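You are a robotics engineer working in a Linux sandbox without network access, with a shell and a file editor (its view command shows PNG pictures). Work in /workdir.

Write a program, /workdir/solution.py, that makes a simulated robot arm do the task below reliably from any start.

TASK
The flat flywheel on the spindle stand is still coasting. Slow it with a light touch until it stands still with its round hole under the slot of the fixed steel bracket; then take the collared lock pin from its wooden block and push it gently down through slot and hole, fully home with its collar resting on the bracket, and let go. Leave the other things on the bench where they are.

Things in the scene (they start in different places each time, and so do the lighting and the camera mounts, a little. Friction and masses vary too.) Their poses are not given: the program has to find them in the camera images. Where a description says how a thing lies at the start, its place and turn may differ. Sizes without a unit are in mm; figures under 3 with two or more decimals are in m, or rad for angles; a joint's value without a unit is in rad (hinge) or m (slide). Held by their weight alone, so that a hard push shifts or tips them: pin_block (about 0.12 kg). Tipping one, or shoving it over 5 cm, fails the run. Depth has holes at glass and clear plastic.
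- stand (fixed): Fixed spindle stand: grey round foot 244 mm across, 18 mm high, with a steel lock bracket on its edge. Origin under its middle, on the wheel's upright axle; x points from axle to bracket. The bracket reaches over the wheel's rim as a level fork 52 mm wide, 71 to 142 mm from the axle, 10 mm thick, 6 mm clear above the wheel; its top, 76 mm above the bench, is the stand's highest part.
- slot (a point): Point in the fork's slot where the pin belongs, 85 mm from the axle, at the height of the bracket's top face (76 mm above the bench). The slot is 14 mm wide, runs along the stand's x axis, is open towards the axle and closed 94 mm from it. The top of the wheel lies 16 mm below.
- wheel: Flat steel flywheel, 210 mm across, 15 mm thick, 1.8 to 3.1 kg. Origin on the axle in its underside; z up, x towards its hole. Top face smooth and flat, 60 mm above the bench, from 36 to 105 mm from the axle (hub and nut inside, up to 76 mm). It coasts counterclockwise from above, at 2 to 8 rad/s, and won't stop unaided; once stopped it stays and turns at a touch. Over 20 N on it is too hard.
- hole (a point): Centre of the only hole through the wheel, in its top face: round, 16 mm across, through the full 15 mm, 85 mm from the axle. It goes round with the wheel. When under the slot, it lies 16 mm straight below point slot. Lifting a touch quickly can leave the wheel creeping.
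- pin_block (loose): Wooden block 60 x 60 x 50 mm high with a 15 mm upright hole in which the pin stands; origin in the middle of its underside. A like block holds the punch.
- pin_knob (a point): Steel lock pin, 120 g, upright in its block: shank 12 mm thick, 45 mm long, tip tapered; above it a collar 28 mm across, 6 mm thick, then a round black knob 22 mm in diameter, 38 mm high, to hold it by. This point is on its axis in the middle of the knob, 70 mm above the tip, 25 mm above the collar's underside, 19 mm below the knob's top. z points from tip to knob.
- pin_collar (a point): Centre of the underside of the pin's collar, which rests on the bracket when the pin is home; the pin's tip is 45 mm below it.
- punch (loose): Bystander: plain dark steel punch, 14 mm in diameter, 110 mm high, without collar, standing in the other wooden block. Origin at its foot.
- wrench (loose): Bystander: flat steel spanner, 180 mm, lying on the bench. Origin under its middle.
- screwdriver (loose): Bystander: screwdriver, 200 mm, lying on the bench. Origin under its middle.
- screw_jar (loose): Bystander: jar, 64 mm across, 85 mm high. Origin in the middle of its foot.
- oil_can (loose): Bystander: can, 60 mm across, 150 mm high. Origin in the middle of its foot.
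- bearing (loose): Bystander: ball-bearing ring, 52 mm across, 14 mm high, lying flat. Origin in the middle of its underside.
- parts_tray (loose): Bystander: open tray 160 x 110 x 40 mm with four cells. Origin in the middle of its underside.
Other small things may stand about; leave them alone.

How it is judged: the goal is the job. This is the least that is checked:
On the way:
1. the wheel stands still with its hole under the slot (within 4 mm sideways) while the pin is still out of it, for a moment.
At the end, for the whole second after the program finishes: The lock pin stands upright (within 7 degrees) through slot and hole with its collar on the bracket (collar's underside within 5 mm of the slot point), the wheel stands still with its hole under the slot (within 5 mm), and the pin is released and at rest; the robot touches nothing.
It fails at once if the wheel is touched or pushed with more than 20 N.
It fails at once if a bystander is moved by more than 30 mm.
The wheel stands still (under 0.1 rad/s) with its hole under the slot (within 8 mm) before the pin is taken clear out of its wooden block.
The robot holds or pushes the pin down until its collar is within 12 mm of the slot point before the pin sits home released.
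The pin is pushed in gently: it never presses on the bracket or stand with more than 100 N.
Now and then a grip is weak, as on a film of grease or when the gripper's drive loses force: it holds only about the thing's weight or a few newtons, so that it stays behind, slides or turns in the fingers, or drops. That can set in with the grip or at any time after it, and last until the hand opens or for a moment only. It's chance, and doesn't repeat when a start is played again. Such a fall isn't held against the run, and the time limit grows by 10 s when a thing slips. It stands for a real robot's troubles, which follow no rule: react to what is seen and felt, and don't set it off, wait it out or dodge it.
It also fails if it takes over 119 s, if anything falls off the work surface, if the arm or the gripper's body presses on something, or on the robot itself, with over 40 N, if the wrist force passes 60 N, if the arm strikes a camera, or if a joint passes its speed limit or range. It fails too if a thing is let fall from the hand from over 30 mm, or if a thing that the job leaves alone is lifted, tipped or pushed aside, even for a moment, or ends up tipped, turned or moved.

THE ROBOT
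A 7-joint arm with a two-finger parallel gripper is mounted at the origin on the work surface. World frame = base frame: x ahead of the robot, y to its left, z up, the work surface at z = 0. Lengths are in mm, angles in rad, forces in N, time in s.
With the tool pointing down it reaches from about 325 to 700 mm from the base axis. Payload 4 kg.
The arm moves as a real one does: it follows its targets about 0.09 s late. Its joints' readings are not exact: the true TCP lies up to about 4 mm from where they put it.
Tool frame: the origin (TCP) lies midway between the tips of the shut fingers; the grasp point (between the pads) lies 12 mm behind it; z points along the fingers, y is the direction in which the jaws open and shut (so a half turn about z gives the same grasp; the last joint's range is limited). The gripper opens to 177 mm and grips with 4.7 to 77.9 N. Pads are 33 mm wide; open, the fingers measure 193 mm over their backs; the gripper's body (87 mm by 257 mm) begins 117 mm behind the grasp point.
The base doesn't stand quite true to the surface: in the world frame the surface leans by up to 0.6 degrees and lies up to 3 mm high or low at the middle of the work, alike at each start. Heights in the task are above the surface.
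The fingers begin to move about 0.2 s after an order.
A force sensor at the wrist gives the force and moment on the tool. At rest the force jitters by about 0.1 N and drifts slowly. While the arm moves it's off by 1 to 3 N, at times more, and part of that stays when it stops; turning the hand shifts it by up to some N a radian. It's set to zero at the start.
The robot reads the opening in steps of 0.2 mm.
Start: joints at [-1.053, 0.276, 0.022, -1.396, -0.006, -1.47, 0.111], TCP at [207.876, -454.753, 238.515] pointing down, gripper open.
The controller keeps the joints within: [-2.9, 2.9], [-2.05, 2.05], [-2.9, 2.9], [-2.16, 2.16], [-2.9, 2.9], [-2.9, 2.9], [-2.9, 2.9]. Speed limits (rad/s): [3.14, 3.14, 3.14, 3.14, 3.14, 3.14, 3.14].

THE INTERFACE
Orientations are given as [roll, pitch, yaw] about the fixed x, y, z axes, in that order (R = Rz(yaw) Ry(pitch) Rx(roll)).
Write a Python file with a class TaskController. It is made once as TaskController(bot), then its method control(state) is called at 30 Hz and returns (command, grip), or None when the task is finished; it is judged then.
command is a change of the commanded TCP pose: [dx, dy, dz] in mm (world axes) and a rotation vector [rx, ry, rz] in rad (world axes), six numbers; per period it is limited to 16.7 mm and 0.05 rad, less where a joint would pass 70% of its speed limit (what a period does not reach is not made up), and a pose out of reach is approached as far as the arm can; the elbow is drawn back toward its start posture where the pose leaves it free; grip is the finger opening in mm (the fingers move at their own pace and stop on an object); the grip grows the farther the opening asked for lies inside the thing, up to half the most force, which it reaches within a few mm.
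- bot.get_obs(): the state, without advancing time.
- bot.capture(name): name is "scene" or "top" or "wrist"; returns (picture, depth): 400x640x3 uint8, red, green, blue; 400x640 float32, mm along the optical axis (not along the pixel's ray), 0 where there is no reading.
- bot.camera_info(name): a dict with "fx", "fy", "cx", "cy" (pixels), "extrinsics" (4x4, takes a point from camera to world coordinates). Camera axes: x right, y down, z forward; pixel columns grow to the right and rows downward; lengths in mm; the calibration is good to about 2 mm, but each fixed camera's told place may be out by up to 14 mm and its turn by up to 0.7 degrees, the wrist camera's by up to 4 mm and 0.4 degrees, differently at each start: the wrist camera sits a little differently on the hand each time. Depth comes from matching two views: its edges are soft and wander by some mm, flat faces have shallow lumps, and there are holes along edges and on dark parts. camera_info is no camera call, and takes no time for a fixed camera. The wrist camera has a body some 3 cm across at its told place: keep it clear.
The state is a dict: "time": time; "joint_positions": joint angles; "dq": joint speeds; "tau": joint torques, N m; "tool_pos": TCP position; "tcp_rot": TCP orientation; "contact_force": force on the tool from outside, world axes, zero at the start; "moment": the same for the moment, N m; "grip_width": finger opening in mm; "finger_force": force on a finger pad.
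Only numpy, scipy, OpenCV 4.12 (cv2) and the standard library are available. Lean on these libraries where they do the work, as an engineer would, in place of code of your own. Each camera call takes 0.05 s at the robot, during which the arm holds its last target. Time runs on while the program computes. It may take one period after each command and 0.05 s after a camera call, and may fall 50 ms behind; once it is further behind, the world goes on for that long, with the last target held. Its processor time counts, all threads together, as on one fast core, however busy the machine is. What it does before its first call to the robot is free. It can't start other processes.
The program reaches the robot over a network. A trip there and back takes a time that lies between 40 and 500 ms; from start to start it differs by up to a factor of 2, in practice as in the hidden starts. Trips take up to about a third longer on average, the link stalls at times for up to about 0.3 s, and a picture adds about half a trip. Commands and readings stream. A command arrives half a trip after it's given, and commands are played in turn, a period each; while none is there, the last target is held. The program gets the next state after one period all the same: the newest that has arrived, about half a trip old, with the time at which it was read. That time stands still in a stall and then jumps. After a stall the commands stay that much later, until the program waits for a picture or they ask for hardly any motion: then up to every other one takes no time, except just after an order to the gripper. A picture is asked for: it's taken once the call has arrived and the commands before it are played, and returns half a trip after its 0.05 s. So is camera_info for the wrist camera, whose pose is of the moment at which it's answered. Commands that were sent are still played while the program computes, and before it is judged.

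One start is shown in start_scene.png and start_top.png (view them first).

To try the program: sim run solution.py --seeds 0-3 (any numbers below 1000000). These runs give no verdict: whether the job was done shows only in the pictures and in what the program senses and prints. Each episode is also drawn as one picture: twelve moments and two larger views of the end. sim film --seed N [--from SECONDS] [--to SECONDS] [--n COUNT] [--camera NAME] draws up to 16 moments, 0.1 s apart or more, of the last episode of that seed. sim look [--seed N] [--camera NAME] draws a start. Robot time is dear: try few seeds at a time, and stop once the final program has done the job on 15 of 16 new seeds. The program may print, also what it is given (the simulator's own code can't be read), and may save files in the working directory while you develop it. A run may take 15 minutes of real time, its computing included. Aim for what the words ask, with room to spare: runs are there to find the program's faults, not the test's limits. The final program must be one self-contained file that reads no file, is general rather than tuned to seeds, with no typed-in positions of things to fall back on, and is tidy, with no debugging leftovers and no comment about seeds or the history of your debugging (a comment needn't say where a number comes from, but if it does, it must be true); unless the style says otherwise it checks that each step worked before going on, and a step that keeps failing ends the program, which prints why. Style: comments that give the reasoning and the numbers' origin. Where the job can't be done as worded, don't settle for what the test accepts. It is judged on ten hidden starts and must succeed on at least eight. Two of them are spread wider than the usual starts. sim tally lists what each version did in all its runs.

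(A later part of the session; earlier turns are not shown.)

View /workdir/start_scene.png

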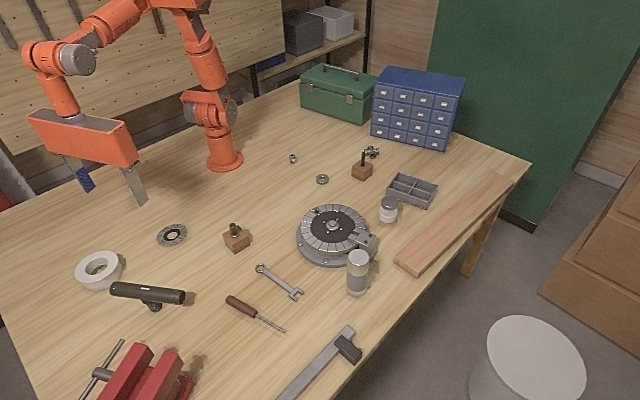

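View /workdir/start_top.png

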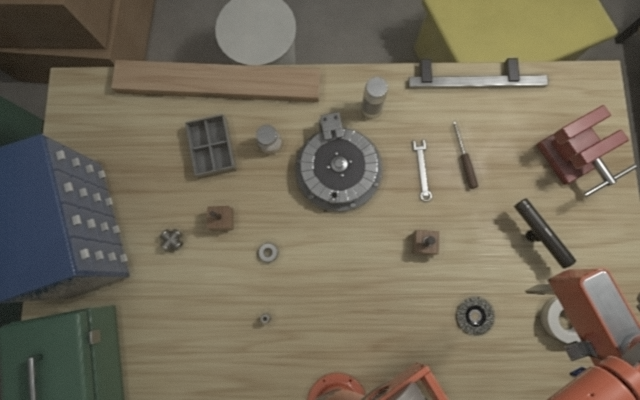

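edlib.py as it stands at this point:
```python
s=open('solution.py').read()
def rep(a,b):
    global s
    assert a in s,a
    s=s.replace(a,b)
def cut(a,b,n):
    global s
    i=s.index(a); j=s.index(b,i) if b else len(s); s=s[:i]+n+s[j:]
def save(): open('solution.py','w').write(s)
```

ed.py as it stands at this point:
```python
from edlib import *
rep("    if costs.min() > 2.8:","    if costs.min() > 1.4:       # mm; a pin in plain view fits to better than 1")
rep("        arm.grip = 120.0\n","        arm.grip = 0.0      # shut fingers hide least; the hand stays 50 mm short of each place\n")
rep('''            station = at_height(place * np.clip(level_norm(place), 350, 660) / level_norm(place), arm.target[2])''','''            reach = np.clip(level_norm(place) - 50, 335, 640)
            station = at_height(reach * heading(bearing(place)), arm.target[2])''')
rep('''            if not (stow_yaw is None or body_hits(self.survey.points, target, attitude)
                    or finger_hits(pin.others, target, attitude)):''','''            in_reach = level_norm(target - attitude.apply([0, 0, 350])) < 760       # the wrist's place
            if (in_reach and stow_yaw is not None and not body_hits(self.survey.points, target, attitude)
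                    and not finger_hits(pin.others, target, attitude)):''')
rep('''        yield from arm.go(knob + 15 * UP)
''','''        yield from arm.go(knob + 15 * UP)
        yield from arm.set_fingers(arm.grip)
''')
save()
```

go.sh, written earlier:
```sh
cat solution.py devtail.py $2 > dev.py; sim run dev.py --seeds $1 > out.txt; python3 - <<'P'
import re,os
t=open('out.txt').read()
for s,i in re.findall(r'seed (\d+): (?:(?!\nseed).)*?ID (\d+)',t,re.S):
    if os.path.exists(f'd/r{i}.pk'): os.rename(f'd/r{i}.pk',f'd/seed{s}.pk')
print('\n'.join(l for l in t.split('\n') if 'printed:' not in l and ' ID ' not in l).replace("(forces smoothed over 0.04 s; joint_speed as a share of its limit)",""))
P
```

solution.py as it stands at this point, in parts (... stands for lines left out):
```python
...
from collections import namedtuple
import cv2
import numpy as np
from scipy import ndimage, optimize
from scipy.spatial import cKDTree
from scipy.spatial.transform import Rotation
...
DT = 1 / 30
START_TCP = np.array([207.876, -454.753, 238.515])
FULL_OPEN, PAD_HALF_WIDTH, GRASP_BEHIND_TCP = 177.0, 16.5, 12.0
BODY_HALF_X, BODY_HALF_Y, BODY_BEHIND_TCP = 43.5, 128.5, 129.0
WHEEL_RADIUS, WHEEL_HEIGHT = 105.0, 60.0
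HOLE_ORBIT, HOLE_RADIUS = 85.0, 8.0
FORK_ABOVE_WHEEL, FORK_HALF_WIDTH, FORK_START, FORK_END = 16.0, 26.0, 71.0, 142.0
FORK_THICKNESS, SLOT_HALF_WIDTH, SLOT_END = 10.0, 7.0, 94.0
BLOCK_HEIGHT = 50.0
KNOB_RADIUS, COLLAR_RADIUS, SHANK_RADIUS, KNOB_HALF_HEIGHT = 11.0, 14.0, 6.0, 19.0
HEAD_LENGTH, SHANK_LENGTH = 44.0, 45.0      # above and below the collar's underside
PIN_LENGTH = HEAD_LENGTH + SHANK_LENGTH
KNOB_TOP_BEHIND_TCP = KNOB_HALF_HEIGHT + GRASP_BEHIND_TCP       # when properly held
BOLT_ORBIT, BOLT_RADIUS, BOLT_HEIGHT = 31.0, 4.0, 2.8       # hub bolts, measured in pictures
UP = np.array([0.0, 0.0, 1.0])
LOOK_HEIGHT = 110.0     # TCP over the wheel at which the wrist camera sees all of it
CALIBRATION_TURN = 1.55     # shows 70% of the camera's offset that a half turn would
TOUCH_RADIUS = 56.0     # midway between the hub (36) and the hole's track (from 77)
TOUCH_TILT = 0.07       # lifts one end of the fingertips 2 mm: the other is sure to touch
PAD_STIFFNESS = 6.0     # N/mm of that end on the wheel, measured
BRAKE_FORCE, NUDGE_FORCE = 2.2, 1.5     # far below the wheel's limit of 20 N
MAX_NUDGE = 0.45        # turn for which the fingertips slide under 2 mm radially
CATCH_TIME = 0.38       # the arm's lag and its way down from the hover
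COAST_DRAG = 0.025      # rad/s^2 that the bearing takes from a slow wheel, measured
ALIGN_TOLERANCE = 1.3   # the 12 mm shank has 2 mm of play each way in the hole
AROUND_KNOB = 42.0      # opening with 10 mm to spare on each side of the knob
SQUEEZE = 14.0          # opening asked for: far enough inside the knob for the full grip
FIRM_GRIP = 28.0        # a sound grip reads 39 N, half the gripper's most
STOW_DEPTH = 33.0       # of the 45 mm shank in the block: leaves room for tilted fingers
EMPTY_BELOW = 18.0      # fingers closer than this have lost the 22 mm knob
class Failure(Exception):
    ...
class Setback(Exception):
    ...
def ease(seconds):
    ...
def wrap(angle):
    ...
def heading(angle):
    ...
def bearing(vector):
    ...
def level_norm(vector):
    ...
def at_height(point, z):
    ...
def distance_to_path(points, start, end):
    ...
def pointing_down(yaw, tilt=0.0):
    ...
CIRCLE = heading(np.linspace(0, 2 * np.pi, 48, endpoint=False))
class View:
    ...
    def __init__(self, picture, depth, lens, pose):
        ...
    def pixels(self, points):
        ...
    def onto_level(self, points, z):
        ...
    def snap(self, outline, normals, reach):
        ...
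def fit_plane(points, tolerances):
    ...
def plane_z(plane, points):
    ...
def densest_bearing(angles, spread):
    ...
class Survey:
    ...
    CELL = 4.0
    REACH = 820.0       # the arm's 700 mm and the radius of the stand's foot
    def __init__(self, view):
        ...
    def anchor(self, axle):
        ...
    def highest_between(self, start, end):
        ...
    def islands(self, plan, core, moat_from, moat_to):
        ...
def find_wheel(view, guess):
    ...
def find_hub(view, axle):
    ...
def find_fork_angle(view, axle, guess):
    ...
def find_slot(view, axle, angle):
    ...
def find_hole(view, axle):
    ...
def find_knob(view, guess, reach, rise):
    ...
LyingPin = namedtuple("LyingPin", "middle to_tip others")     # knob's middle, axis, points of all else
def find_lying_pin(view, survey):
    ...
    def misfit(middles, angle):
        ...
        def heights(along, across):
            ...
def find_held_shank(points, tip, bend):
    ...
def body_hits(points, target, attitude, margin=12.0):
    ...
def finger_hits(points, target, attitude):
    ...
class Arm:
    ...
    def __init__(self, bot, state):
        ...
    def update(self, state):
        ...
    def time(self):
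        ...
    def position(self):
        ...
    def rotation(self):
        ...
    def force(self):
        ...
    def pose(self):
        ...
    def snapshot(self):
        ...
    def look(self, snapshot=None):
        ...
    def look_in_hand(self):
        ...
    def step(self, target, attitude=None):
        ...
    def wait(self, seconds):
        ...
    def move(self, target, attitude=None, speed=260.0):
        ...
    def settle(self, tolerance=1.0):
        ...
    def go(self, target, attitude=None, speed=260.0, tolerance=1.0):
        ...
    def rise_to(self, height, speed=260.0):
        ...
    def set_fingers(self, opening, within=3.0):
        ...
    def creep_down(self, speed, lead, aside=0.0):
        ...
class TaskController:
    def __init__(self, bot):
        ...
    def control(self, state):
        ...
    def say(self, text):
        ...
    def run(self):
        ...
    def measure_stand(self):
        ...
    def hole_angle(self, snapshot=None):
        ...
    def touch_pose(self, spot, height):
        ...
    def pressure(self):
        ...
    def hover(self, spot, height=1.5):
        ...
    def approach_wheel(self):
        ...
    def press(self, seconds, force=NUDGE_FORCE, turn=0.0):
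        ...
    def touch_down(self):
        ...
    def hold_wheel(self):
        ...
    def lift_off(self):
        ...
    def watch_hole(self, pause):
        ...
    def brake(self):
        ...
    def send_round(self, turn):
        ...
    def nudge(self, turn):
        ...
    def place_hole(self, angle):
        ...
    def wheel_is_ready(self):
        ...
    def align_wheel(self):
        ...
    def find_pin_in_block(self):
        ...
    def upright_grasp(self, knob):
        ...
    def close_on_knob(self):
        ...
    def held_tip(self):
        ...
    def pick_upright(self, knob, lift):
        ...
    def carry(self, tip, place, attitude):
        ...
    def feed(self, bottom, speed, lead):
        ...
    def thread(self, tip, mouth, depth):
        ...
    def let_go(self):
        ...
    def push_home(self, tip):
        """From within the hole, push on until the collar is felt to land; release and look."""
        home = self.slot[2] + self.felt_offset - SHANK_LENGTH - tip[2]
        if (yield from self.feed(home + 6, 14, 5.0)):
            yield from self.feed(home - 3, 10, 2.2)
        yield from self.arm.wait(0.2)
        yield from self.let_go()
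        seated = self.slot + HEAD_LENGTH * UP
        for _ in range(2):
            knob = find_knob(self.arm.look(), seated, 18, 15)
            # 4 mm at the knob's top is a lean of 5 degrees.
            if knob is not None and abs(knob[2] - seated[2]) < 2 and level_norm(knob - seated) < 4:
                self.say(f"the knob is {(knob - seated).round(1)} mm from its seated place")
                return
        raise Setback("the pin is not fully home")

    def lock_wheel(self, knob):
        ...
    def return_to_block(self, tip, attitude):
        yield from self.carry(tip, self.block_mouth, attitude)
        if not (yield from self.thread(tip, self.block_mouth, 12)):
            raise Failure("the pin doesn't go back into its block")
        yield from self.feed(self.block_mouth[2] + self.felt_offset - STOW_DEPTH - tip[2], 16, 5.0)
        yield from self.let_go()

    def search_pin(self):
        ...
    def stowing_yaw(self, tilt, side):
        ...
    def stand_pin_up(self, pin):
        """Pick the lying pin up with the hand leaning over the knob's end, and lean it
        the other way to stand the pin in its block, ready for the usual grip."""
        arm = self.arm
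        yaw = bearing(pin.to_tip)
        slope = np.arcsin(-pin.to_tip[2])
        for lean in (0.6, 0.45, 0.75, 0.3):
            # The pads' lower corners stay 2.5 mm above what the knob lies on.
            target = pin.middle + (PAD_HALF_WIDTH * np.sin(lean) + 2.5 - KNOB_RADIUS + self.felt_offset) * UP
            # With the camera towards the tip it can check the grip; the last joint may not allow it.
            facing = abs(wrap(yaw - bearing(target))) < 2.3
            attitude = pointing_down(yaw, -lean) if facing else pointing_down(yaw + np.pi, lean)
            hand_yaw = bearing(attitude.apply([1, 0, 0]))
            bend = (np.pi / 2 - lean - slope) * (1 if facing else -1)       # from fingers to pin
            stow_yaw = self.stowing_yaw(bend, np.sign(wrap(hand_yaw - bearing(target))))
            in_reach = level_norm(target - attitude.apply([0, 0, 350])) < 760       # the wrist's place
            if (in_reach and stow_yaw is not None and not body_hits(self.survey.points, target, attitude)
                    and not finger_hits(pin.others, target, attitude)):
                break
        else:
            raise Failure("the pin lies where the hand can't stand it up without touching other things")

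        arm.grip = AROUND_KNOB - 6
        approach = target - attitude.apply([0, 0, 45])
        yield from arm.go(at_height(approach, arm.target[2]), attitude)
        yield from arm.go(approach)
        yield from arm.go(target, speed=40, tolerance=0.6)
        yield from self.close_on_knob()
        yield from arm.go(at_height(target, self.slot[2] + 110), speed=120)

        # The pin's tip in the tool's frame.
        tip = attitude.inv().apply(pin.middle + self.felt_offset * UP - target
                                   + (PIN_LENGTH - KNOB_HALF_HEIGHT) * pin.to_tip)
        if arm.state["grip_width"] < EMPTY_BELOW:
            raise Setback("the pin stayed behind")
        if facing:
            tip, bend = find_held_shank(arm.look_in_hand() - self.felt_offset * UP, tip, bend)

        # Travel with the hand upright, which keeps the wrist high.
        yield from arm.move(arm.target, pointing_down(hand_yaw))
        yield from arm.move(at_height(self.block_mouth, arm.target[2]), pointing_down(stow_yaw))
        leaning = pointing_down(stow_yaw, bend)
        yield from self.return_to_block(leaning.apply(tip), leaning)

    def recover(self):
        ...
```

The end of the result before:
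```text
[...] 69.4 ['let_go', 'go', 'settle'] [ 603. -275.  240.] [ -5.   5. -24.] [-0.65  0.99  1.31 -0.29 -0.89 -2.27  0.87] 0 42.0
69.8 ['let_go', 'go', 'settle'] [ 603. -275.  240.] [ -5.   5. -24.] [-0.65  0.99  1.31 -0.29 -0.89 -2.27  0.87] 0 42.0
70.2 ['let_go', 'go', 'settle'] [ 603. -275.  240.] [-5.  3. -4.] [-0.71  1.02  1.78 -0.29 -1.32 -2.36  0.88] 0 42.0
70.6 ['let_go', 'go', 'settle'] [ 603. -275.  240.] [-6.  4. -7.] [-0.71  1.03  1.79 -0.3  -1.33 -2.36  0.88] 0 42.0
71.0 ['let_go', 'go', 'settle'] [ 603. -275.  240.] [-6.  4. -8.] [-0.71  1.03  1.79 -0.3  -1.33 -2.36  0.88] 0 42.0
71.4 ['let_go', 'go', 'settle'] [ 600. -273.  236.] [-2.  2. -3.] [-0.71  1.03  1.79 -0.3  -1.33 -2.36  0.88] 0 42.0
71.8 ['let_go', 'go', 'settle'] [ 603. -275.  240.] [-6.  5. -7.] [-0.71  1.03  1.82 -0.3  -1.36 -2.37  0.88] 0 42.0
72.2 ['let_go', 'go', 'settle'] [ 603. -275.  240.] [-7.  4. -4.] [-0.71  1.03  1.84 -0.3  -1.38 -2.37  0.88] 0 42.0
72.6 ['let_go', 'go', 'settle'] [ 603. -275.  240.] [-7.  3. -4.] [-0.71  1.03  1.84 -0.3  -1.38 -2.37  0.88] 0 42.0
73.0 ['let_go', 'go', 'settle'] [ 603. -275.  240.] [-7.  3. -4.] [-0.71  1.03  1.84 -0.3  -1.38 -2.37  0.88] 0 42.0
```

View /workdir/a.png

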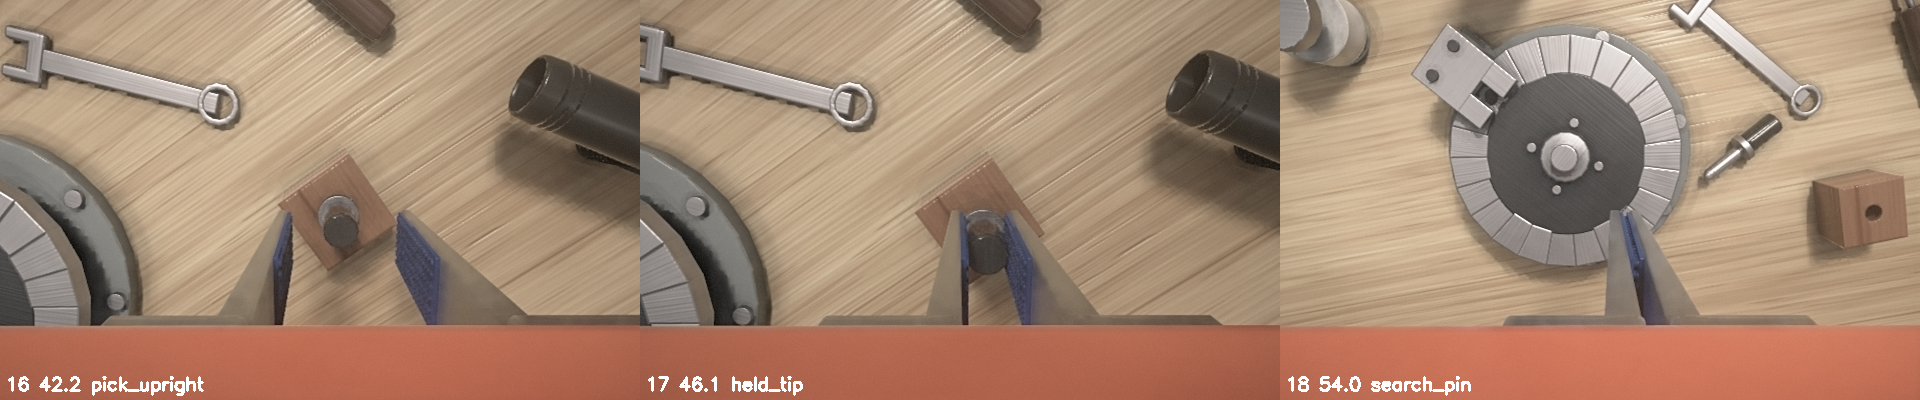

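```bash
cd /workdir; cat > ed.py <<'E'
from edlib import *
cut("        yield from arm.go(at_height(approach","        # The pin's tip in the tool",'''        # The hand leans only near the bench: higher up that could take the wrist out of reach.
        yield from arm.move(at_height(approach, arm.target[2]), pointing_down(hand_yaw))
        yield from arm.go(approach, attitude)
        for _ in range(3):
            yield from arm.go(target, speed=40, tolerance=0.6)
            yield from arm.set_fingers(AROUND_KNOB - 6)
            yield from self.close_on_knob()
            yield from arm.go(target + 5 * UP, speed=15)
            if arm.state["finger_force"] > FIRM_GRIP:
                break
            self.say("the grip has gone weak")
        yield from arm.move(target + 70 * UP, speed=100)
        yield from arm.go(at_height(target, self.slot[2] + 110), pointing_down(hand_yaw))

''')
cut("        # Travel with the hand upright","        yield from arm.move(at_height(self.block_mouth","")
rep('''        yield from self.let_go()
        where, found''','''        if self.arm.state["grip_width"] > EMPTY_BELOW:
            yield from self.let_go()
        where, found''')
rep("home - 3, 10","home - 4, 10")
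save()
E
python3 ed.py; cat solution.py | sed -n '1,75p;395,800p'
```

```bash
cd /workdir; bash go.sh 14 drop.py; sed -n '800,$p' solution.py
```

```text
"""Stop the flywheel with its hole under the slot, then lock it with the pin.

Units are mm, rad, N and s.  The top camera says roughly where things are; all
fine work is measured with the wrist camera, whose mount is calibrated on the
wheel.  The job is one generator that yields a command for each period.
"""
from collections import namedtuple

import cv2
import numpy as np
from scipy import ndimage, optimize
from scipy.spatial import cKDTree
from scipy.spatial.transform import Rotation

# Sizes and limits from the task description.
DT = 1 / 30
START_TCP = np.array([207.876, -454.753, 238.515])
FULL_OPEN, PAD_HALF_WIDTH, GRASP_BEHIND_TCP = 177.0, 16.5, 12.0
BODY_HALF_X, BODY_HALF_Y, BODY_BEHIND_TCP = 43.5, 128.5, 129.0
WHEEL_RADIUS, WHEEL_HEIGHT = 105.0, 60.0
HOLE_ORBIT, HOLE_RADIUS = 85.0, 8.0
FORK_ABOVE_WHEEL, FORK_HALF_WIDTH, FORK_START, FORK_END = 16.0, 26.0, 71.0, 142.0
FORK_THICKNESS, SLOT_HALF_WIDTH, SLOT_END = 10.0, 7.0, 94.0
BLOCK_HEIGHT = 50.0
KNOB_RADIUS, COLLAR_RADIUS, SHANK_RADIUS, KNOB_HALF_HEIGHT = 11.0, 14.0, 6.0, 19.0
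HEAD_LENGTH, SHANK_LENGTH = 44.0, 45.0      # above and below the collar's underside
PIN_LENGTH = HEAD_LENGTH + SHANK_LENGTH
KNOB_TOP_BEHIND_TCP = KNOB_HALF_HEIGHT + GRASP_BEHIND_TCP       # when properly held

BOLT_ORBIT, BOLT_RADIUS, BOLT_HEIGHT = 31.0, 4.0, 2.8       # hub bolts, measured in pictures

UP = np.array([0.0, 0.0, 1.0])
LOOK_HEIGHT = 110.0     # TCP over the wheel at which the wrist camera sees all of it
CALIBRATION_TURN = 1.55     # shows 70% of the camera's offset that a half turn would
TOUCH_RADIUS = 56.0     # midway between the hub (36) and the hole's track (from 77)
TOUCH_TILT = 0.07       # lifts one end of the fingertips 2 mm: the other is sure to touch
PAD_STIFFNESS = 6.0     # N/mm of that end on the wheel, measured
BRAKE_FORCE, NUDGE_FORCE = 2.2, 1.5     # far below the wheel's limit of 20 N
MAX_NUDGE = 0.45        # turn for which the fingertips slide under 2 mm radially
CATCH_TIME = 0.38       # the arm's lag and its way down from the hover
COAST_DRAG = 0.025      # rad/s^2 that the bearing takes from a slow wheel, measured
ALIGN_TOLERANCE = 1.3   # the 12 mm shank has 2 mm of play each way in the hole
AROUND_KNOB = 42.0      # opening with 10 mm to spare on each side of the knob
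SQUEEZE = 14.0          # opening asked for: far enough inside the knob for the full grip
FIRM_GRIP = 28.0        # a sound grip reads 39 N, half the gripper's most
STOW_DEPTH = 33.0       # of the 45 mm shank in the block: leaves room for tilted fingers
EMPTY_BELOW = 18.0      # fingers closer than this have lost the 22 mm knob


class Failure(Exception):
    """A step did not work and there is nothing left to try."""


class Setback(Exception):
    """A step did not work but can be tried again."""


def ease(seconds):
    """Share of a motion done after each period; the peak rate is 1.5 times the mean."""
    periods = int(seconds / DT) + 1
    u = np.arange(1, periods + 1) / periods
    return u * u * (3 - 2 * u)


def wrap(angle):
    return (angle + np.pi) % (2 * np.pi) - np.pi


def heading(angle):
    """Level unit vector(s) at the given angle(s)."""
    return np.stack([np.cos(angle), np.sin(angle), np.zeros_like(angle)], axis=-1)


def bearing(vector):
    return np.arctan2(vector[..., 1], vector[..., 0])
    x, z = (points - tip) @ along, (points - tip) @ away
    ridge = (x > -36) & (x < -10) & (np.abs(points[:, 1]) < 2.5) & (np.abs(z + SHANK_RADIUS) < 12)
    if ridge.sum() < 40:
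        raise Failure("the pin has turned in the fingers")
    slope, offset = np.polyfit(x[ridge], z[ridge] + SHANK_RADIUS, 1)
    return (tip + offset * away) * [1, 0, 1], bend - np.arctan(slope)


def body_hits(points, target, attitude, margin=12.0):
    """How many surveyed points, strays aside, the gripper's body, camera or wrist would meet."""
    x, y, z = attitude.inv().apply(points - target).T
    body = ((z < margin - BODY_BEHIND_TCP) & (z > -240)
            & (np.abs(x) < BODY_HALF_X + margin) & (np.abs(y) < BODY_HALF_Y + margin))
    # The camera starts 208 mm behind the TCP and stands out 80 mm; the wrist's joints,
    # judged from pictures, lie 320 to 500 mm behind it.
    wrist = (z < margin - 208) & (z > -500) & (np.hypot(x, y) < np.where(z > -320, 80, 115) + margin)
    return max(0, (body | wrist).sum() - 3)


def finger_hits(points, target, attitude):
    """How many points, strays aside, lie in the way of fingers opened around the knob."""
    x, y, z = attitude.inv().apply(points - target).T
    # The fingers are some 6 mm thick at their tips and thicken towards the body.
    inside = ((z < 0) & (np.abs(x) < PAD_HALF_WIDTH + 1)
              & (np.abs(y) > KNOB_RADIUS) & (np.abs(y) < AROUND_KNOB / 2 + 4 - 0.1 * z))
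    return max(0, inside.sum() - 25)


# -------------------------------------------------------------------- motion

class Arm:
    """Keeps the commanded pose and turns motions into one command for each period."""

    def __init__(self, bot, state):
        self.bot, self.state = bot, state
        # The arm starts sagged 2 mm below its target, so the reading is no guide to it.
        self.target = START_TCP.copy()
        self.attitude = pointing_down(state["tcp_rot"][2])
        self.grip = FULL_OPEN
        self.lens = bot.camera_info("wrist")
        self.mount = np.linalg.inv(self.pose) @ self.lens["extrinsics"]
        self.last_held = None       # where the fingers last had the knob between them

    def update(self, state):
        self.state = state
        if self.grip == SQUEEZE and state["grip_width"] > EMPTY_BELOW:
            self.last_held = self.position

    @property
    def time(self):
        return self.state["time"]

    @property
    def position(self):
        return np.array(self.state["tool_pos"], float)

    @property
    def rotation(self):
        return Rotation.from_euler("xyz", self.state["tcp_rot"])

    @property
    def force(self):
        return np.array(self.state["contact_force"], float)

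    @property
    def pose(self):
        pose = np.eye(4)
        pose[:3, :3], pose[:3, 3] = self.rotation.as_matrix(), self.position
        return pose

    def snapshot(self):
        """Wrist picture, its depth and the tool's pose; the arm has to be at rest."""
        picture, depth = self.bot.capture("wrist")
        self.state = self.bot.get_obs()
        return picture, depth, self.pose

    def look(self, snapshot=None):
        picture, depth, pose = snapshot or self.snapshot()
        return View(picture, depth, self.lens, pose @ self.mount)

    def look_in_hand(self):
        """What the wrist camera sees, as points in the tool's frame."""
        picture, depth, _ = self.snapshot()
        return View(picture, depth, self.lens, self.mount).cloud[depth > 0]

    def step(self, target, attitude=None):
        attitude = self.attitude if attitude is None else attitude
        command = np.r_[target - self.target, (attitude * self.attitude.inv()).as_rotvec()]
        self.target, self.attitude = np.array(target, float), attitude
        yield command

    def wait(self, seconds):
        """Hold the target; returns the mean force meanwhile."""
        forces = []
        for _ in range(round(seconds / DT)):
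            yield np.zeros(6)
            forces.append(self.force)
        return np.mean(forces, axis=0)

    def move(self, target, attitude=None, speed=260.0):
        """Straight eased move.  Its peak rates, 1.5 times the mean, stay below the
        limits of 500 mm/s and 1.5 rad/s, beyond which motion would be lost."""
        start, turned = self.target, self.attitude
        turn = np.zeros(3) if attitude is None else (attitude * turned.inv()).as_rotvec()
        length = np.linalg.norm(target - start)
        # Go the long way round if the short one leads through the last joint's stop.
        twist = wrap(bearing(turned.apply([0, 1, 0])) + np.pi / 2 - bearing(start))
        if abs(twist + turn[2] - wrap(bearing(target) - bearing(start))) > np.pi:
            turn *= 1 - 2 * np.pi / np.linalg.norm(turn)
        for share in ease(max(length / speed, np.sqrt(length / 250), np.linalg.norm(turn) / 0.95)):
            yield from self.step(start + share * (target - start), Rotation.from_rotvec(share * turn) * turned)

    def settle(self, tolerance=1.0):
        """Wait until the readings show the arm at rest on its target."""
        for _ in range(3):
            calm = 0
            for _ in range(45):
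                yield np.zeros(6)
                error = np.linalg.norm(self.position - self.target)
                calm = calm + 1 if error < tolerance else 0
                if calm == 4:
                    return
            if error < 2.5:     # no more than joint friction leaves
                return
            # Some motion was lost at a limit: count from where the arm really is.
            goal = self.target, self.attitude
            self.target, self.attitude = self.position, self.rotation
            yield from self.move(*goal, speed=100)
        raise Failure(f"the arm can't reach {self.target.round()}")

    def go(self, target, attitude=None, speed=260.0, tolerance=1.0):
        yield from self.move(target, attitude, speed)
        yield from self.settle(tolerance)

    def rise_to(self, height, speed=260.0):
        if height > self.target[2]:
            yield from self.move(at_height(self.target, height), speed=speed)

    def set_fingers(self, opening, within=3.0):
        self.grip = opening
        for _ in range(90):
            if abs(self.state["grip_width"] - opening) < within:
                return
            yield np.zeros(6)
        raise Failure(f"the fingers don't go to {opening:.0f} mm")

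    def creep_down(self, speed, lead, aside=0.0):
        """One step down, but never more than `lead` below the last reading.  The arm
        gives about 5 N/mm, so this bounds the force however late the readings come."""
        room = self.target[2] - (self.position[2] - lead)
        yield from self.step(self.target + aside - np.clip(room, 0, speed * DT) * UP)


# ------------------------------------------------------------------- the job

class TaskController:
    def __init__(self, bot):
        cv2.setNumThreads(1)
        self.bot = bot
        self.arm = self.survey = None
        self.axle = self.face = self.slot = self.fork_angle = self.block_mouth = None
        self.felt_offset = 0.0      # heights as the arm feels them, less as the camera sees them
        self.touch_yaw = self.touch_reach = None
        self.spot = self.height = 0.0       # where the fingertips are sent: see touch_pose
        self.rest_force = np.zeros(3)
        self.hole_phases = []       # four times the angle from a hub bolt to the hole
        self.pin_was_out = False
        self.job = self.run()

    def control(self, state):
        if self.arm is None:
            self.arm = Arm(self.bot, state)
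        self.arm.update(state)
        try:
            return next(self.job), self.arm.grip
        except StopIteration:
            self.say("done: the pin is home")
        except Failure as reason:
            self.say(f"giving up: {reason}")
        return None

    def say(self, text):
        print(f"[{self.arm.time:5.1f} s] {text}")

    def run(self):
        lens = self.bot.camera_info("top")
        self.survey = Survey(View(*self.bot.capture("top"), lens, np.asarray(lens["extrinsics"])))
        yield from self.measure_stand()
        yield from self.align_wheel()
        knob = yield from self.find_pin_in_block()
        self.block_mouth = knob - HEAD_LENGTH * UP
        attempt = self.lock_wheel(knob)
        for _ in range(4):
            try:
                yield from attempt
                return
            except Setback as reason:
                self.say(reason)
            attempt = self.recover()
        raise Failure("the pin is still not home after four tries")

    # ---- the stand and the wheel

    def measure_stand(self):
        """Calibrate the wrist camera on the wheel, then locate axle and slot.

        The mount's error turns with the hand and the wheel doesn't, so two views
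        with the hand turned between them tell the camera's tilt and sideways offset.
        """
        arm, guess, fork_angle = self.arm, self.survey.axle, self.survey.fork_angle
        # This yaw keeps the slot about 80 mm ahead of the fingertips on the wheel, where
        # the camera sees 100 mm, and most of the hole's track in view as well.
        aslant = wrap(fork_angle - bearing(guess))
        side = np.copysign(1.0, aslant)
        self.touch_yaw = bearing(guess) + side * 1.05 + 0.45 * aslant
        shots = []
        for yaw in (self.touch_yaw - side * CALIBRATION_TURN, self.touch_yaw):
            yield from arm.go(guess + LOOK_HEIGHT * UP, pointing_down(yaw))
            shots.append(arm.snapshot())
        lever = (shots[0][2] - shots[1][2])[:2, :2]

        (_, first), (_, second) = (find_wheel(arm.look(shot), guess) for shot in shots)
        lean = np.linalg.solve(lever, (first - second)[:2])
        arm.mount[:3, :3] = Rotation.from_rotvec([lean[1], -lean[0], 0]).as_matrix() @ arm.mount[:3, :3]
        views = [arm.look(shot) for shot in shots]
        rims = [find_wheel(view, guess) for view in views]
        hubs = [find_hub(view, centre) for view, (centre, _) in zip(views, rims)]
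        (first, _), (second, _) = hubs if all(hubs) else rims       # the rim is good to 1.5 mm
        offset = np.linalg.solve(lever, (first - second)[:2])
        arm.mount[:2, 3] -= offset

        view = arm.look(shots[1])
        self.axle = second - shots[1][2][:3, :2] @ offset
        self.face = rims[1][1]
        self.slot = find_slot(view, self.axle, find_fork_angle(view, self.axle, fork_angle))
        self.fork_angle = bearing(self.slot - self.axle)
        self.survey.anchor(self.axle)
        bracket_in_way = abs(wrap(self.fork_angle - bearing(self.axle))) > 2.0
        self.touch_reach = level_norm(self.axle) + (TOUCH_RADIUS if bracket_in_way else -TOUCH_RADIUS)
        for shot in shots + [None] * 4:
            if len(self.hole_phases) < 2:
                self.hole_angle(shot)

    def hole_angle(self, snapshot=None):
        """Angle from the slot to the hole, or None if that can't be told.

        The hole is dim in the slot and hidden beside it, so its place among the hub's
        bolts is learnt whenever it is in the open, and the bolts give the fine angle.
        """
        view = self.arm.look(snapshot)
        axle, bolts = find_hub(view, self.axle) or (self.axle, None)
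        self.slot = find_slot(view, axle, self.fork_angle)
        fork = bearing(self.slot - axle)
        hole, whole = find_hole(view, axle)
        if whole and bolts is not None:
            self.hole_phases.append(4 * (hole - bolts))
        if bolts is None or not self.hole_phases:
            return None if hole is None else wrap(hole - fork)
        first = self.hole_phases[0]
        phase = first + np.median(wrap(np.array(self.hole_phases) - first))
        rough = fork if hole is None else hole
        angle = wrap(rough + wrap(4 * (bolts - rough) + phase) / 4 - fork)
        # An unseen hole may be under a prong; turning it to the slot will tell.
        return angle if hole is not None or 0.03 < abs(angle) < 0.38 else None

    def touch_pose(self, spot, height):
        """Pose that holds the shut fingertips `height` over the wheel's face, at the
        angle `spot` round the axle from the line through axle and robot base.

        All spots lie on one arc about the base, so that shoulder and elbow needn't move
        in a stroke: their friction, some 14 N at the tool, would go into the wheel.
        That friction also makes the tips slide a little along the line as they lift
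        off, which at spot 0 doesn't turn the wheel.
        """
        # Sine rule in the triangle of base, axle and spot.
        swing = spot - np.arcsin(level_norm(self.axle) / self.touch_reach * np.sin(spot))
        point = self.touch_reach * heading(bearing(self.axle) + swing)
        point[2] = plane_z(self.face, point) + self.felt_offset + height
        attitude = pointing_down(self.touch_yaw + swing, TOUCH_TILT)
        return point - attitude.apply([PAD_HALF_WIDTH, 0, 0]), attitude

    @property
    def pressure(self):
        return self.arm.force[2] - self.rest_force[2]

    def hover(self, spot, height=1.5):
        """Stop just over the wheel, and zero the force there since it drifts with motion."""
        yield from self.arm.go(*self.touch_pose(spot, height), speed=45, tolerance=0.7)
        self.spot, self.height = spot, height
        self.rest_force = yield from self.arm.wait(0.15)

    def approach_wheel(self):
        """Come in over hub and bracket, shut the fingers and feel for the wheel's face."""
        arm = self.arm
        arm.grip = 0.0
        yield from arm.move(*self.touch_pose(0.0, 30.0))
        yield from arm.set_fingers(0.0, within=60)
        yield from self.hover(0.0, 6.0)     # the camera may be 4 mm out
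        surface = self.touch_pose(0.0, 0.0)[0][2]
        deadline = arm.time + 15
        # The pads' own force reading doesn't drift, so it tells the first touch best.
        while self.pressure < (0.4 if arm.state["finger_force"] > 0.15 else 2.0):
            if arm.target[2] < surface - 8 or arm.time > deadline:
                raise Failure("the fingertips don't find the wheel where it was seen")
            yield from arm.creep_down(3.0, 0.9)
        touch_height = arm.position[2] - surface + self.pressure / PAD_STIFFNESS
        self.felt_offset += touch_height
        self.height = -BRAKE_FORCE / PAD_STIFFNESS

    def press(self, seconds, force=NUDGE_FORCE, turn=0.0):
        """Keep the touch near `force` while turning the wheel by `turn`."""
        start = self.spot
        for share in ease(seconds):
            if self.pressure > 12:
                raise Setback("the touch on the wheel grew too hard")
            # A time constant of 1 s is safe against the link's delay.  Stuck joints don't
            # follow the trim, so it is kept from winding up above the face unless the
            # touch is getting hard.
            if self.pressure > 6:
                self.height += DT * (self.pressure - 5)
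            elif self.height > 0.1:
                self.height -= DT * (3.0 if self.pressure < force else 0.0)
            else:
                self.height += DT * (self.pressure - force) / PAD_STIFFNESS
            self.spot = start + share * turn
            yield from self.arm.step(*self.touch_pose(self.spot, self.height))

    def touch_down(self):
        """From the hover onto the face, whose height is known by now."""
        start = self.height
        for share in ease(0.35):
            self.height = start + share * (-NUDGE_FORCE / PAD_STIFFNESS - start)
            yield from self.arm.step(*self.touch_pose(self.spot, self.height))
        yield from self.hold_wheel()

    def hold_wheel(self):
        """Press until the touch has been felt for half a second on end."""
        felt = 0
        for _ in range(40):
            yield from self.press(0.09)
            felt = felt + 1 if self.arm.state["finger_force"] > 0.1 else 0
            if felt == 5:
                return
        raise Setback("the fingertips have lost the wheel")

    def lift_off(self):
        """Unload slowly, so as not to set the wheel creeping."""
        clear = self.touch_pose(self.spot, 0.4)[0][2]
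        for period in range(90):
            if self.arm.position[2] > clear and self.height > 1.5:
                return
            self.height += min(4.0, 0.15 * period) * DT
            yield from self.arm.step(*self.touch_pose(self.spot, self.height))

    def watch_hole(self, pause):
        """The hole's angle (None if unseen) and the mm it moves during the step `pause`."""
        before = self.hole_angle()
        yield from pause
        angle = self.hole_angle()
        if angle is None or before is None:
            return angle, 0.0 if angle is before else np.inf
        return angle, abs(wrap(angle - before)) * HOLE_ORBIT

    def brake(self):
        """Stop the wheel and return the hole's angle.  It has up to 0.14 N m s to lose
        (3.1 kg at 8 rad/s), which takes 1.6 s at a friction coefficient of 0.7."""
        for _ in range(6):
            yield from self.press(1.6, BRAKE_FORCE)
            angle, moved = yield from self.watch_hole(self.press(0.1, BRAKE_FORCE))
            if moved < 3:
                return angle
        raise Failure("the touch doesn't stop the wheel")

    def send_round(self, turn):
        """Let the wheel coast through `turn`, and catch it as the hole reaches the slot."""
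        arm = self.arm
        # Fast enough to outlast the drag, slow enough to leave some 4 s to time the hole.
        speed = np.copysign(0.1 + 0.14 * abs(turn), turn)
        for share in ease(0.5):
            self.spot += share * speed * DT
            yield from arm.step(*self.touch_pose(self.spot, self.height))
        for share in ease(0.45):
            self.spot += speed * DT
            yield from arm.step(*self.touch_pose(self.spot, self.height + share * (7.5 - self.height)))
        yield from self.hover(0.0)

        sightings, deadline = [], arm.time + 9
        while arm.time < deadline:
            asked = arm.time
            angle = self.hole_angle()
            # A command takes about as long to act on a picture as the picture took to get.
            delay = min(arm.time - asked, 0.9)
            if angle is not None:
                sightings.append((arm.time, wrap(-np.sign(speed) * angle - 1.0) + 1.0))
            if len(sightings) >= 2:
                times, to_go = np.array(sightings[-4:]).T
                rate, left = np.polyfit(times - arm.time, to_go, 1)
                # The fitted speed is that of the past; allow for the drag until mid-way.
                closing = -rate - COAST_DRAG * (arm.time - times.mean() + 0.6)
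                if closing < 0.04:
                    break
                spare = left / closing - delay - CATCH_TIME
                if spare < delay + 0.1:
                    yield from arm.wait(max(spare, DT))
                    break
            yield from arm.wait(DT)
```

```text
seed 14: ran (115.2 s, 0.96 s of it while the program computed)
  peaks : {'wrist_N': 8.84, 'joint_speed': 0.71}
        m100.2 m214.2 w-153.6 w-153.7 s-56.2 s-34.5 p12.1 p-1.9 p0.2 w1.2 w1.1 w1.8 w1.9
    [ 30.2 s] the wheel rests with its hole 1.9 mm from the slot
        tip-58.6 felt-0.5
    [ 43.0 s] the pin is no longer in the hand
    [ 45.5 s] pin found: lying
        w1.9 w2.1
    [ 74.5 s] the hole is not at rest under the slot
        w1.6 w1.6 p-0.1 w-0.7 w-0.9 w-0.2 w-0.1
    [ 89.7 s] the wheel rests with its hole -0.1 mm from the slot
        tip-57.6 felt-0.5 tip-57.7 felt-0.5
    [113.6 s] the knob is [ 0.6 -0.2 -0.4] mm from its seated place
    [113.6 s] done: the pin is home
seed 14 drawn, picture: /workdir/pics/film_40_14.png
1 run

            yield from arm.wait(DT)
        yield from self.touch_down()

    def nudge(self, turn):
        """Turn the wheel a little with the fingertips, which stay near spot 0."""
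        if abs(self.spot + turn) > 0.2:
            yield from self.lift_off()
            yield from self.arm.move(*self.touch_pose(-turn / 2, 4.0))
            yield from self.hover(-turn / 2)
            yield from self.touch_down()
        yield from self.press(0.4 + 2 * np.sqrt(abs(turn)), turn=turn)
        yield from self.hold_wheel()

    def place_hole(self, angle):
        """From a touch on the resting wheel, bring the hole to the slot and let go."""
        for _ in range(14):
            if angle is None:       # most likely behind the fingers, opposite the camera
                yield from self.send_round(wrap(self.fork_angle - self.touch_yaw - np.pi))
            elif abs(angle) > MAX_NUDGE:
                yield from self.send_round(-angle)
            elif abs(angle) * HOLE_ORBIT > 0.6 * ALIGN_TOLERANCE:
                yield from self.nudge(-angle)
            else:
                yield from self.lift_off()
                angle, moved = yield from self.watch_hole(self.arm.wait(0.3))
                if angle is not None and abs(angle) * HOLE_ORBIT < ALIGN_TOLERANCE and moved < 1.0:
                    return
                yield from self.hover(0.0)
                yield from self.touch_down()
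            angle = self.hole_angle()
        raise Failure("the wheel won't come to rest with its hole under the slot")

    def wheel_is_ready(self):
        """Look straight down the slot, twice: is the hole under it, and at rest?"""
        arm, attitude = self.arm, pointing_down(self.fork_angle)
        station = at_height(self.slot - attitude.apply(arm.mount[:3, 3]), self.slot[2] + 35)
        yield from arm.move(at_height(station, max(station[2], arm.target[2])), attitude)
        arm.grip = 100.0        # for a free view of the bolts
        yield from arm.go(station)
        yield from arm.set_fingers(arm.grip, within=20)
        angle, moved = yield from self.watch_hole(arm.wait(0.3))
        if angle is None or abs(angle) * HOLE_ORBIT > HOLE_RADIUS - SHANK_RADIUS or moved > 0.6:
            self.say("the hole is not at rest under the slot")
            return False
        self.say(f"the wheel rests with its hole {angle * HOLE_ORBIT:.1f} mm from the slot")
        return True

    def align_wheel(self):
        for _ in range(3):
            yield from self.approach_wheel()
            try:
                yield from self.place_hole((yield from self.brake()))
            except Setback as reason:
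                self.say(reason)
            yield from self.arm.move(self.arm.target + 28 * UP)
            if (yield from self.wheel_is_ready()):
                return
        raise Failure("the wheel can't be set with its hole under the slot")

    # ---- the pin

    def find_pin_in_block(self):
        """Visit the blocks; the knob is wider than the punch and stands 16 mm lower."""
        arm = self.arm
        arm.grip = 70.0
        for block in self.survey.blocks:
            guess = block + HEAD_LENGTH * UP
            yield from arm.rise_to(guess[2] + 70)
            yield from arm.go(guess + 70 * UP, self.upright_grasp(guess)[1])
            knob = find_knob(arm.look(), guess, 35, 30)
            if knob is not None and abs(knob[2] - guess[2]) < 10:
                return knob
        raise Failure("no block holds the lock pin")

    def upright_grasp(self, knob):
        """Pose for gripping the knob from above, turned so that the hand's body is free."""
        target = knob + (self.felt_offset - KNOB_TOP_BEHIND_TCP) * UP
        attitudes = [pointing_down(bearing(knob) + turn) for turn in (0, 0.5, -0.5, 1, -1, 1.5, -1.5)]
        return target, min(attitudes, key=lambda attitude: body_hits(self.survey.points, target, attitude))

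    def close_on_knob(self):
        arm = self.arm
        while arm.grip > SQUEEZE:       # slowly, so as not to knock the pin or its block
            arm.grip = max(SQUEEZE, arm.grip - 60 * DT)
            yield from arm.wait(DT)
        for _ in range(15):
            yield from arm.wait(0.1)
            if arm.state["finger_force"] > FIRM_GRIP:
                yield from arm.wait(0.1)
                if abs(arm.state["grip_width"] - 2 * KNOB_RADIUS) < 3:
                    return
        raise Setback("the fingers get no firm grip on the knob")

    def held_tip(self):
        """The pin's tip from the TCP, by how deep the camera sees the knob between the pads."""
        arm = self.arm
        for _ in range(2):
            if arm.state["grip_width"] < EMPTY_BELOW:
                raise Setback("the pin is no longer in the hand")
            x, y, z = arm.look_in_hand().T
            top = z[(np.abs(x) < 6) & (np.abs(y) < 5) & (z > -45) & (z < 0)]
            if len(top) > 20:
                return -(PIN_LENGTH + np.median(top) - self.felt_offset) * UP
        # The black knob gives no depth, yet the fingers feel it: take it as gripped.
        return (KNOB_TOP_BEHIND_TCP - PIN_LENGTH) * UP

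    def pick_upright(self, knob, lift):
        """Grip the standing pin and raise it by `lift`, which leaves it guided by its hole."""
        arm = self.arm
        arm.grip = AROUND_KNOB + 15
        attitude = self.upright_grasp(knob)[1]
        yield from arm.move(at_height(knob, max(arm.target[2], knob[2] + 15)), attitude)
        yield from arm.go(knob + 15 * UP)
        yield from arm.set_fingers(arm.grip)
        knob = find_knob(arm.look(), knob, 18, 10)
        if knob is None:
            raise Setback("the knob is not where it was seen")
        target = self.upright_grasp(knob)[0]
        arm.grip = AROUND_KNOB
        yield from arm.go(target, speed=70, tolerance=0.6)
        yield from self.close_on_knob()
        yield from arm.go(target + lift * UP, speed=35)
        tip = self.held_tip()
        slide = KNOB_TOP_BEHIND_TCP - PIN_LENGTH - tip[2]
        if slide > 4 or arm.state["finger_force"] < FIRM_GRIP:
            yield from arm.go(target + (np.clip(slide, 0, lift) + 1) * UP, speed=30)
            raise Setback("the pin slips in the fingers")
        return tip

    def carry(self, tip, place, attitude):
        """Take the pin over `place`, its tip 20 mm above all that lies on the way."""
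        arm = self.arm
        self.pin_was_out = True
        height = max(self.slot[2], self.survey.highest_between(arm.target, place)) + 20 - tip[2]
        yield from arm.rise_to(height, speed=80)
        yield from arm.go(at_height(place - tip, arm.target[2]), attitude, speed=200)

    def feed(self, bottom, speed, lead):
        """Lower the TCP to the height `bottom`, giving way sideways so that the taper
        can centre the pin.  False if it meets resistance first."""
        arm = self.arm
        deadline = arm.time + 15
        while arm.position[2] > bottom:
            if arm.state["grip_width"] < EMPTY_BELOW:
                raise Setback("the pin has slipped out of the fingers")
            if self.pressure > 4 or arm.time > deadline:
                return False
            side = at_height(arm.force - self.rest_force, 0.0)
            give = side * max(0.0, 1 - 2.0 / (level_norm(side) + 1e-6))     # 2 N may be drift
            yield from arm.creep_down(speed, lead, 0.3 * DT * give)
        return True

    def thread(self, tip, mouth, depth):
        """Put the pin's tip `depth` into the opening at `mouth`, feeling about if it lands
        on the edge.  The 2.2 mm lead keeps a landing on the wheel near 11 N."""
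        arm = self.arm
        entry = mouth + self.felt_offset * UP - tip
        across = bearing(arm.attitude.apply([0, 1, 0]))
        for shift in [np.zeros(3), *2.5 * heading(across + np.array([0, 2, 1, 3]) * np.pi / 2)]:
            yield from arm.go(entry + shift + 3 * UP, speed=40, tolerance=0.5)
            self.rest_force = yield from arm.wait(0.15)
            if (yield from self.feed(entry[2] - depth, 10, 2.2)):
                return True
            reached = entry[2] - arm.position[2]
            self.say(f"the pin meets resistance {reached:.0f} mm in")
            yield from arm.rise_to(entry[2] + 5, speed=30)
            if reached > 10:        # it was in: what stops it lies deeper
                break
        return False

    def let_go(self):
        """Open and draw back along the fingers, clear of the knob."""
        arm = self.arm
        yield from arm.set_fingers(max(arm.grip, AROUND_KNOB))
        yield from arm.go(arm.target - arm.attitude.apply([0, 0, 55]), speed=80)

    def push_home(self, tip):
        """From within the hole, push on until the collar is felt to land; release and look."""
        home = self.slot[2] + self.felt_offset - SHANK_LENGTH - tip[2]
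        if (yield from self.feed(home + 6, 14, 5.0)):
            yield from self.feed(home - 4, 10, 2.2)
        yield from self.arm.wait(0.2)
        yield from self.let_go()
        seated = self.slot + HEAD_LENGTH * UP
        for _ in range(2):
            knob = find_knob(self.arm.look(), seated, 18, 15)
            # 4 mm at the knob's top is a lean of 5 degrees.
            if knob is not None and abs(knob[2] - seated[2]) < 2 and level_norm(knob - seated) < 4:
                self.say(f"the knob is {(knob - seated).round(1)} mm from its seated place")
                return
        raise Setback("the pin is not fully home")

    def lock_wheel(self, knob):
        """Take the pin from its block to the slot."""
        tip = yield from self.pick_upright(knob, 22)
        yield from self.carry(tip, self.slot, pointing_down(self.fork_angle))
        tip = self.held_tip()
        if not (yield from self.thread(tip, self.slot, FORK_ABOVE_WHEEL + 8)):
            yield from self.arm.settle()
            yield from self.return_to_block(self.held_tip(), self.upright_grasp(knob)[1])
            raise Setback("the pin doesn't pass through slot and hole")
        yield from self.push_home(tip)

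    # ---- after a slip

    def return_to_block(self, tip, attitude):
        yield from self.carry(tip, self.block_mouth, attitude)
        if not (yield from self.thread(tip, self.block_mouth, 12)):
            raise Failure("the pin doesn't go back into its block")
        yield from self.feed(self.block_mouth[2] + self.felt_offset - STOW_DEPTH - tip[2], 16, 5.0)
        yield from self.let_go()

    def search_pin(self):
        """Look where the pin was last held, then at block and slot, then round about.
        Returns ("block" or "slot", the knob's top) or ("lying", a LyingPin)."""
        arm = self.arm
        last = arm.target if arm.last_held is None else arm.last_held
        around = last + 170 * heading(bearing(last) + np.arange(4) * np.pi / 2)
        yield from arm.rise_to(self.slot[2] + 110)      # over the 150 mm oil can
        arm.grip = 0.0      # shut fingers hide least; the hand stays 50 mm short of each place
        for place in [last, self.slot, self.block_mouth, *around]:
            reach = np.clip(level_norm(place) - 50, 335, 640)
            station = at_height(reach * heading(bearing(place)), arm.target[2])
            attitude = pointing_down(bearing(station))
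            if body_hits(self.survey.points, station, attitude):
                continue
            yield from arm.go(station, attitude)
            view = arm.look()
            for name, mouth in (("block", self.block_mouth), ("slot", self.slot)):
                knob = find_knob(view, mouth + (HEAD_LENGTH + 18) * UP, 22, 26)
                if knob is not None:
                    return name, knob
            lying = find_lying_pin(view, self.survey)
            if lying is not None:
                return "lying", lying
        raise Failure("the pin is nowhere to be seen")

    def stowing_yaw(self, tilt, side):
        """Yaw, to the given side if possible, at which the tilted hand has room at the block.
        It leans sideways: towards the base the wrist is singular, away from it out of reach."""
        target = self.block_mouth + (PIN_LENGTH - KNOB_HALF_HEIGHT - STOW_DEPTH) * UP
        for turn in (1.57, 1.25, 1.9, -1.57, -1.25, -1.9, 0.9, -0.9):
            yaw = bearing(target) + side * turn
            if not body_hits(self.survey.points, target, pointing_down(yaw, tilt)):
                return yaw
        return None

    def stand_pin_up(self, pin):
        """Pick the lying pin up with the hand leaning over the knob's end, and lean it
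        the other way to stand the pin in its block, ready for the usual grip."""
        arm = self.arm
        yaw = bearing(pin.to_tip)
        slope = np.arcsin(-pin.to_tip[2])
        for lean in (0.6, 0.45, 0.75, 0.3):
            # The pads' lower corners stay 2.5 mm above what the knob lies on.
            target = pin.middle + (PAD_HALF_WIDTH * np.sin(lean) + 2.5 - KNOB_RADIUS + self.felt_offset) * UP
            # With the camera towards the tip it can check the grip; the last joint may not allow it.
            facing = abs(wrap(yaw - bearing(target))) < 2.3
            attitude = pointing_down(yaw, -lean) if facing else pointing_down(yaw + np.pi, lean)
            hand_yaw = bearing(attitude.apply([1, 0, 0]))
            bend = (np.pi / 2 - lean - slope) * (1 if facing else -1)       # from fingers to pin
            stow_yaw = self.stowing_yaw(bend, np.sign(wrap(hand_yaw - bearing(target))))
            in_reach = level_norm(target - attitude.apply([0, 0, 350])) < 760       # the wrist's place
            if (in_reach and stow_yaw is not None and not body_hits(self.survey.points, target, attitude)
                    and not finger_hits(pin.others, target, attitude)):
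                break
        else:
            raise Failure("the pin lies where the hand can't stand it up without touching other things")

        arm.grip = AROUND_KNOB - 6
        approach = target - attitude.apply([0, 0, 45])
        # The hand leans only near the bench: higher up that could take the wrist out of reach.
        yield from arm.move(at_height(approach, arm.target[2]), pointing_down(hand_yaw))
        yield from arm.go(approach, attitude)
        for _ in range(3):
            yield from arm.go(target, speed=40, tolerance=0.6)
            yield from arm.set_fingers(AROUND_KNOB - 6)
            yield from self.close_on_knob()
            yield from arm.go(target + 5 * UP, speed=15)
            if arm.state["finger_force"] > FIRM_GRIP:
                break
            self.say("the grip has gone weak")
        yield from arm.move(target + 70 * UP, speed=100)
        yield from arm.go(at_height(target, self.slot[2] + 110), pointing_down(hand_yaw))

        # The pin's tip in the tool's frame.
        tip = attitude.inv().apply(pin.middle + self.felt_offset * UP - target
                                   + (PIN_LENGTH - KNOB_HALF_HEIGHT) * pin.to_tip)
        if arm.state["grip_width"] < EMPTY_BELOW:
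            raise Setback("the pin stayed behind")
        if facing:
            tip, bend = find_held_shank(arm.look_in_hand() - self.felt_offset * UP, tip, bend)

        yield from arm.move(at_height(self.block_mouth, arm.target[2]), pointing_down(stow_yaw))
        leaning = pointing_down(stow_yaw, bend)
        yield from self.return_to_block(leaning.apply(tip), leaning)

    def recover(self):
        """Find the pin again and finish the job from wherever it is."""
        if self.arm.state["grip_width"] > EMPTY_BELOW:
            yield from self.let_go()
        where, found = yield from self.search_pin()
        self.say(f"pin found: {where}")
        if where == "slot":
            gap = found[2] - HEAD_LENGTH - self.slot[2]
            # Raised to 18 mm the tip is still in the hole, and the pin can be seated by feel.
            tip = yield from self.pick_upright(found, max(18 - gap, 3))
            if gap < 22:
                yield from self.arm.settle()
                self.rest_force = yield from self.arm.wait(0.15)
                yield from self.push_home(tip)
                return
            yield from self.return_to_block(tip, self.upright_grasp(self.block_mouth + HEAD_LENGTH * UP)[1])
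        elif where == "lying":
            yield from self.stand_pin_up(found)
        if self.pin_was_out:        # it may have knocked the wheel
            yield from self.arm.rise_to(self.slot[2] + 90)
            if not (yield from self.wheel_is_ready()):
                yield from self.align_wheel()
            yield from self.arm.rise_to(self.slot[2] + 90)
            self.pin_was_out = False
        yield from self.lock_wheel(found if where == "block" else self.block_mouth + HEAD_LENGTH * UP)
```

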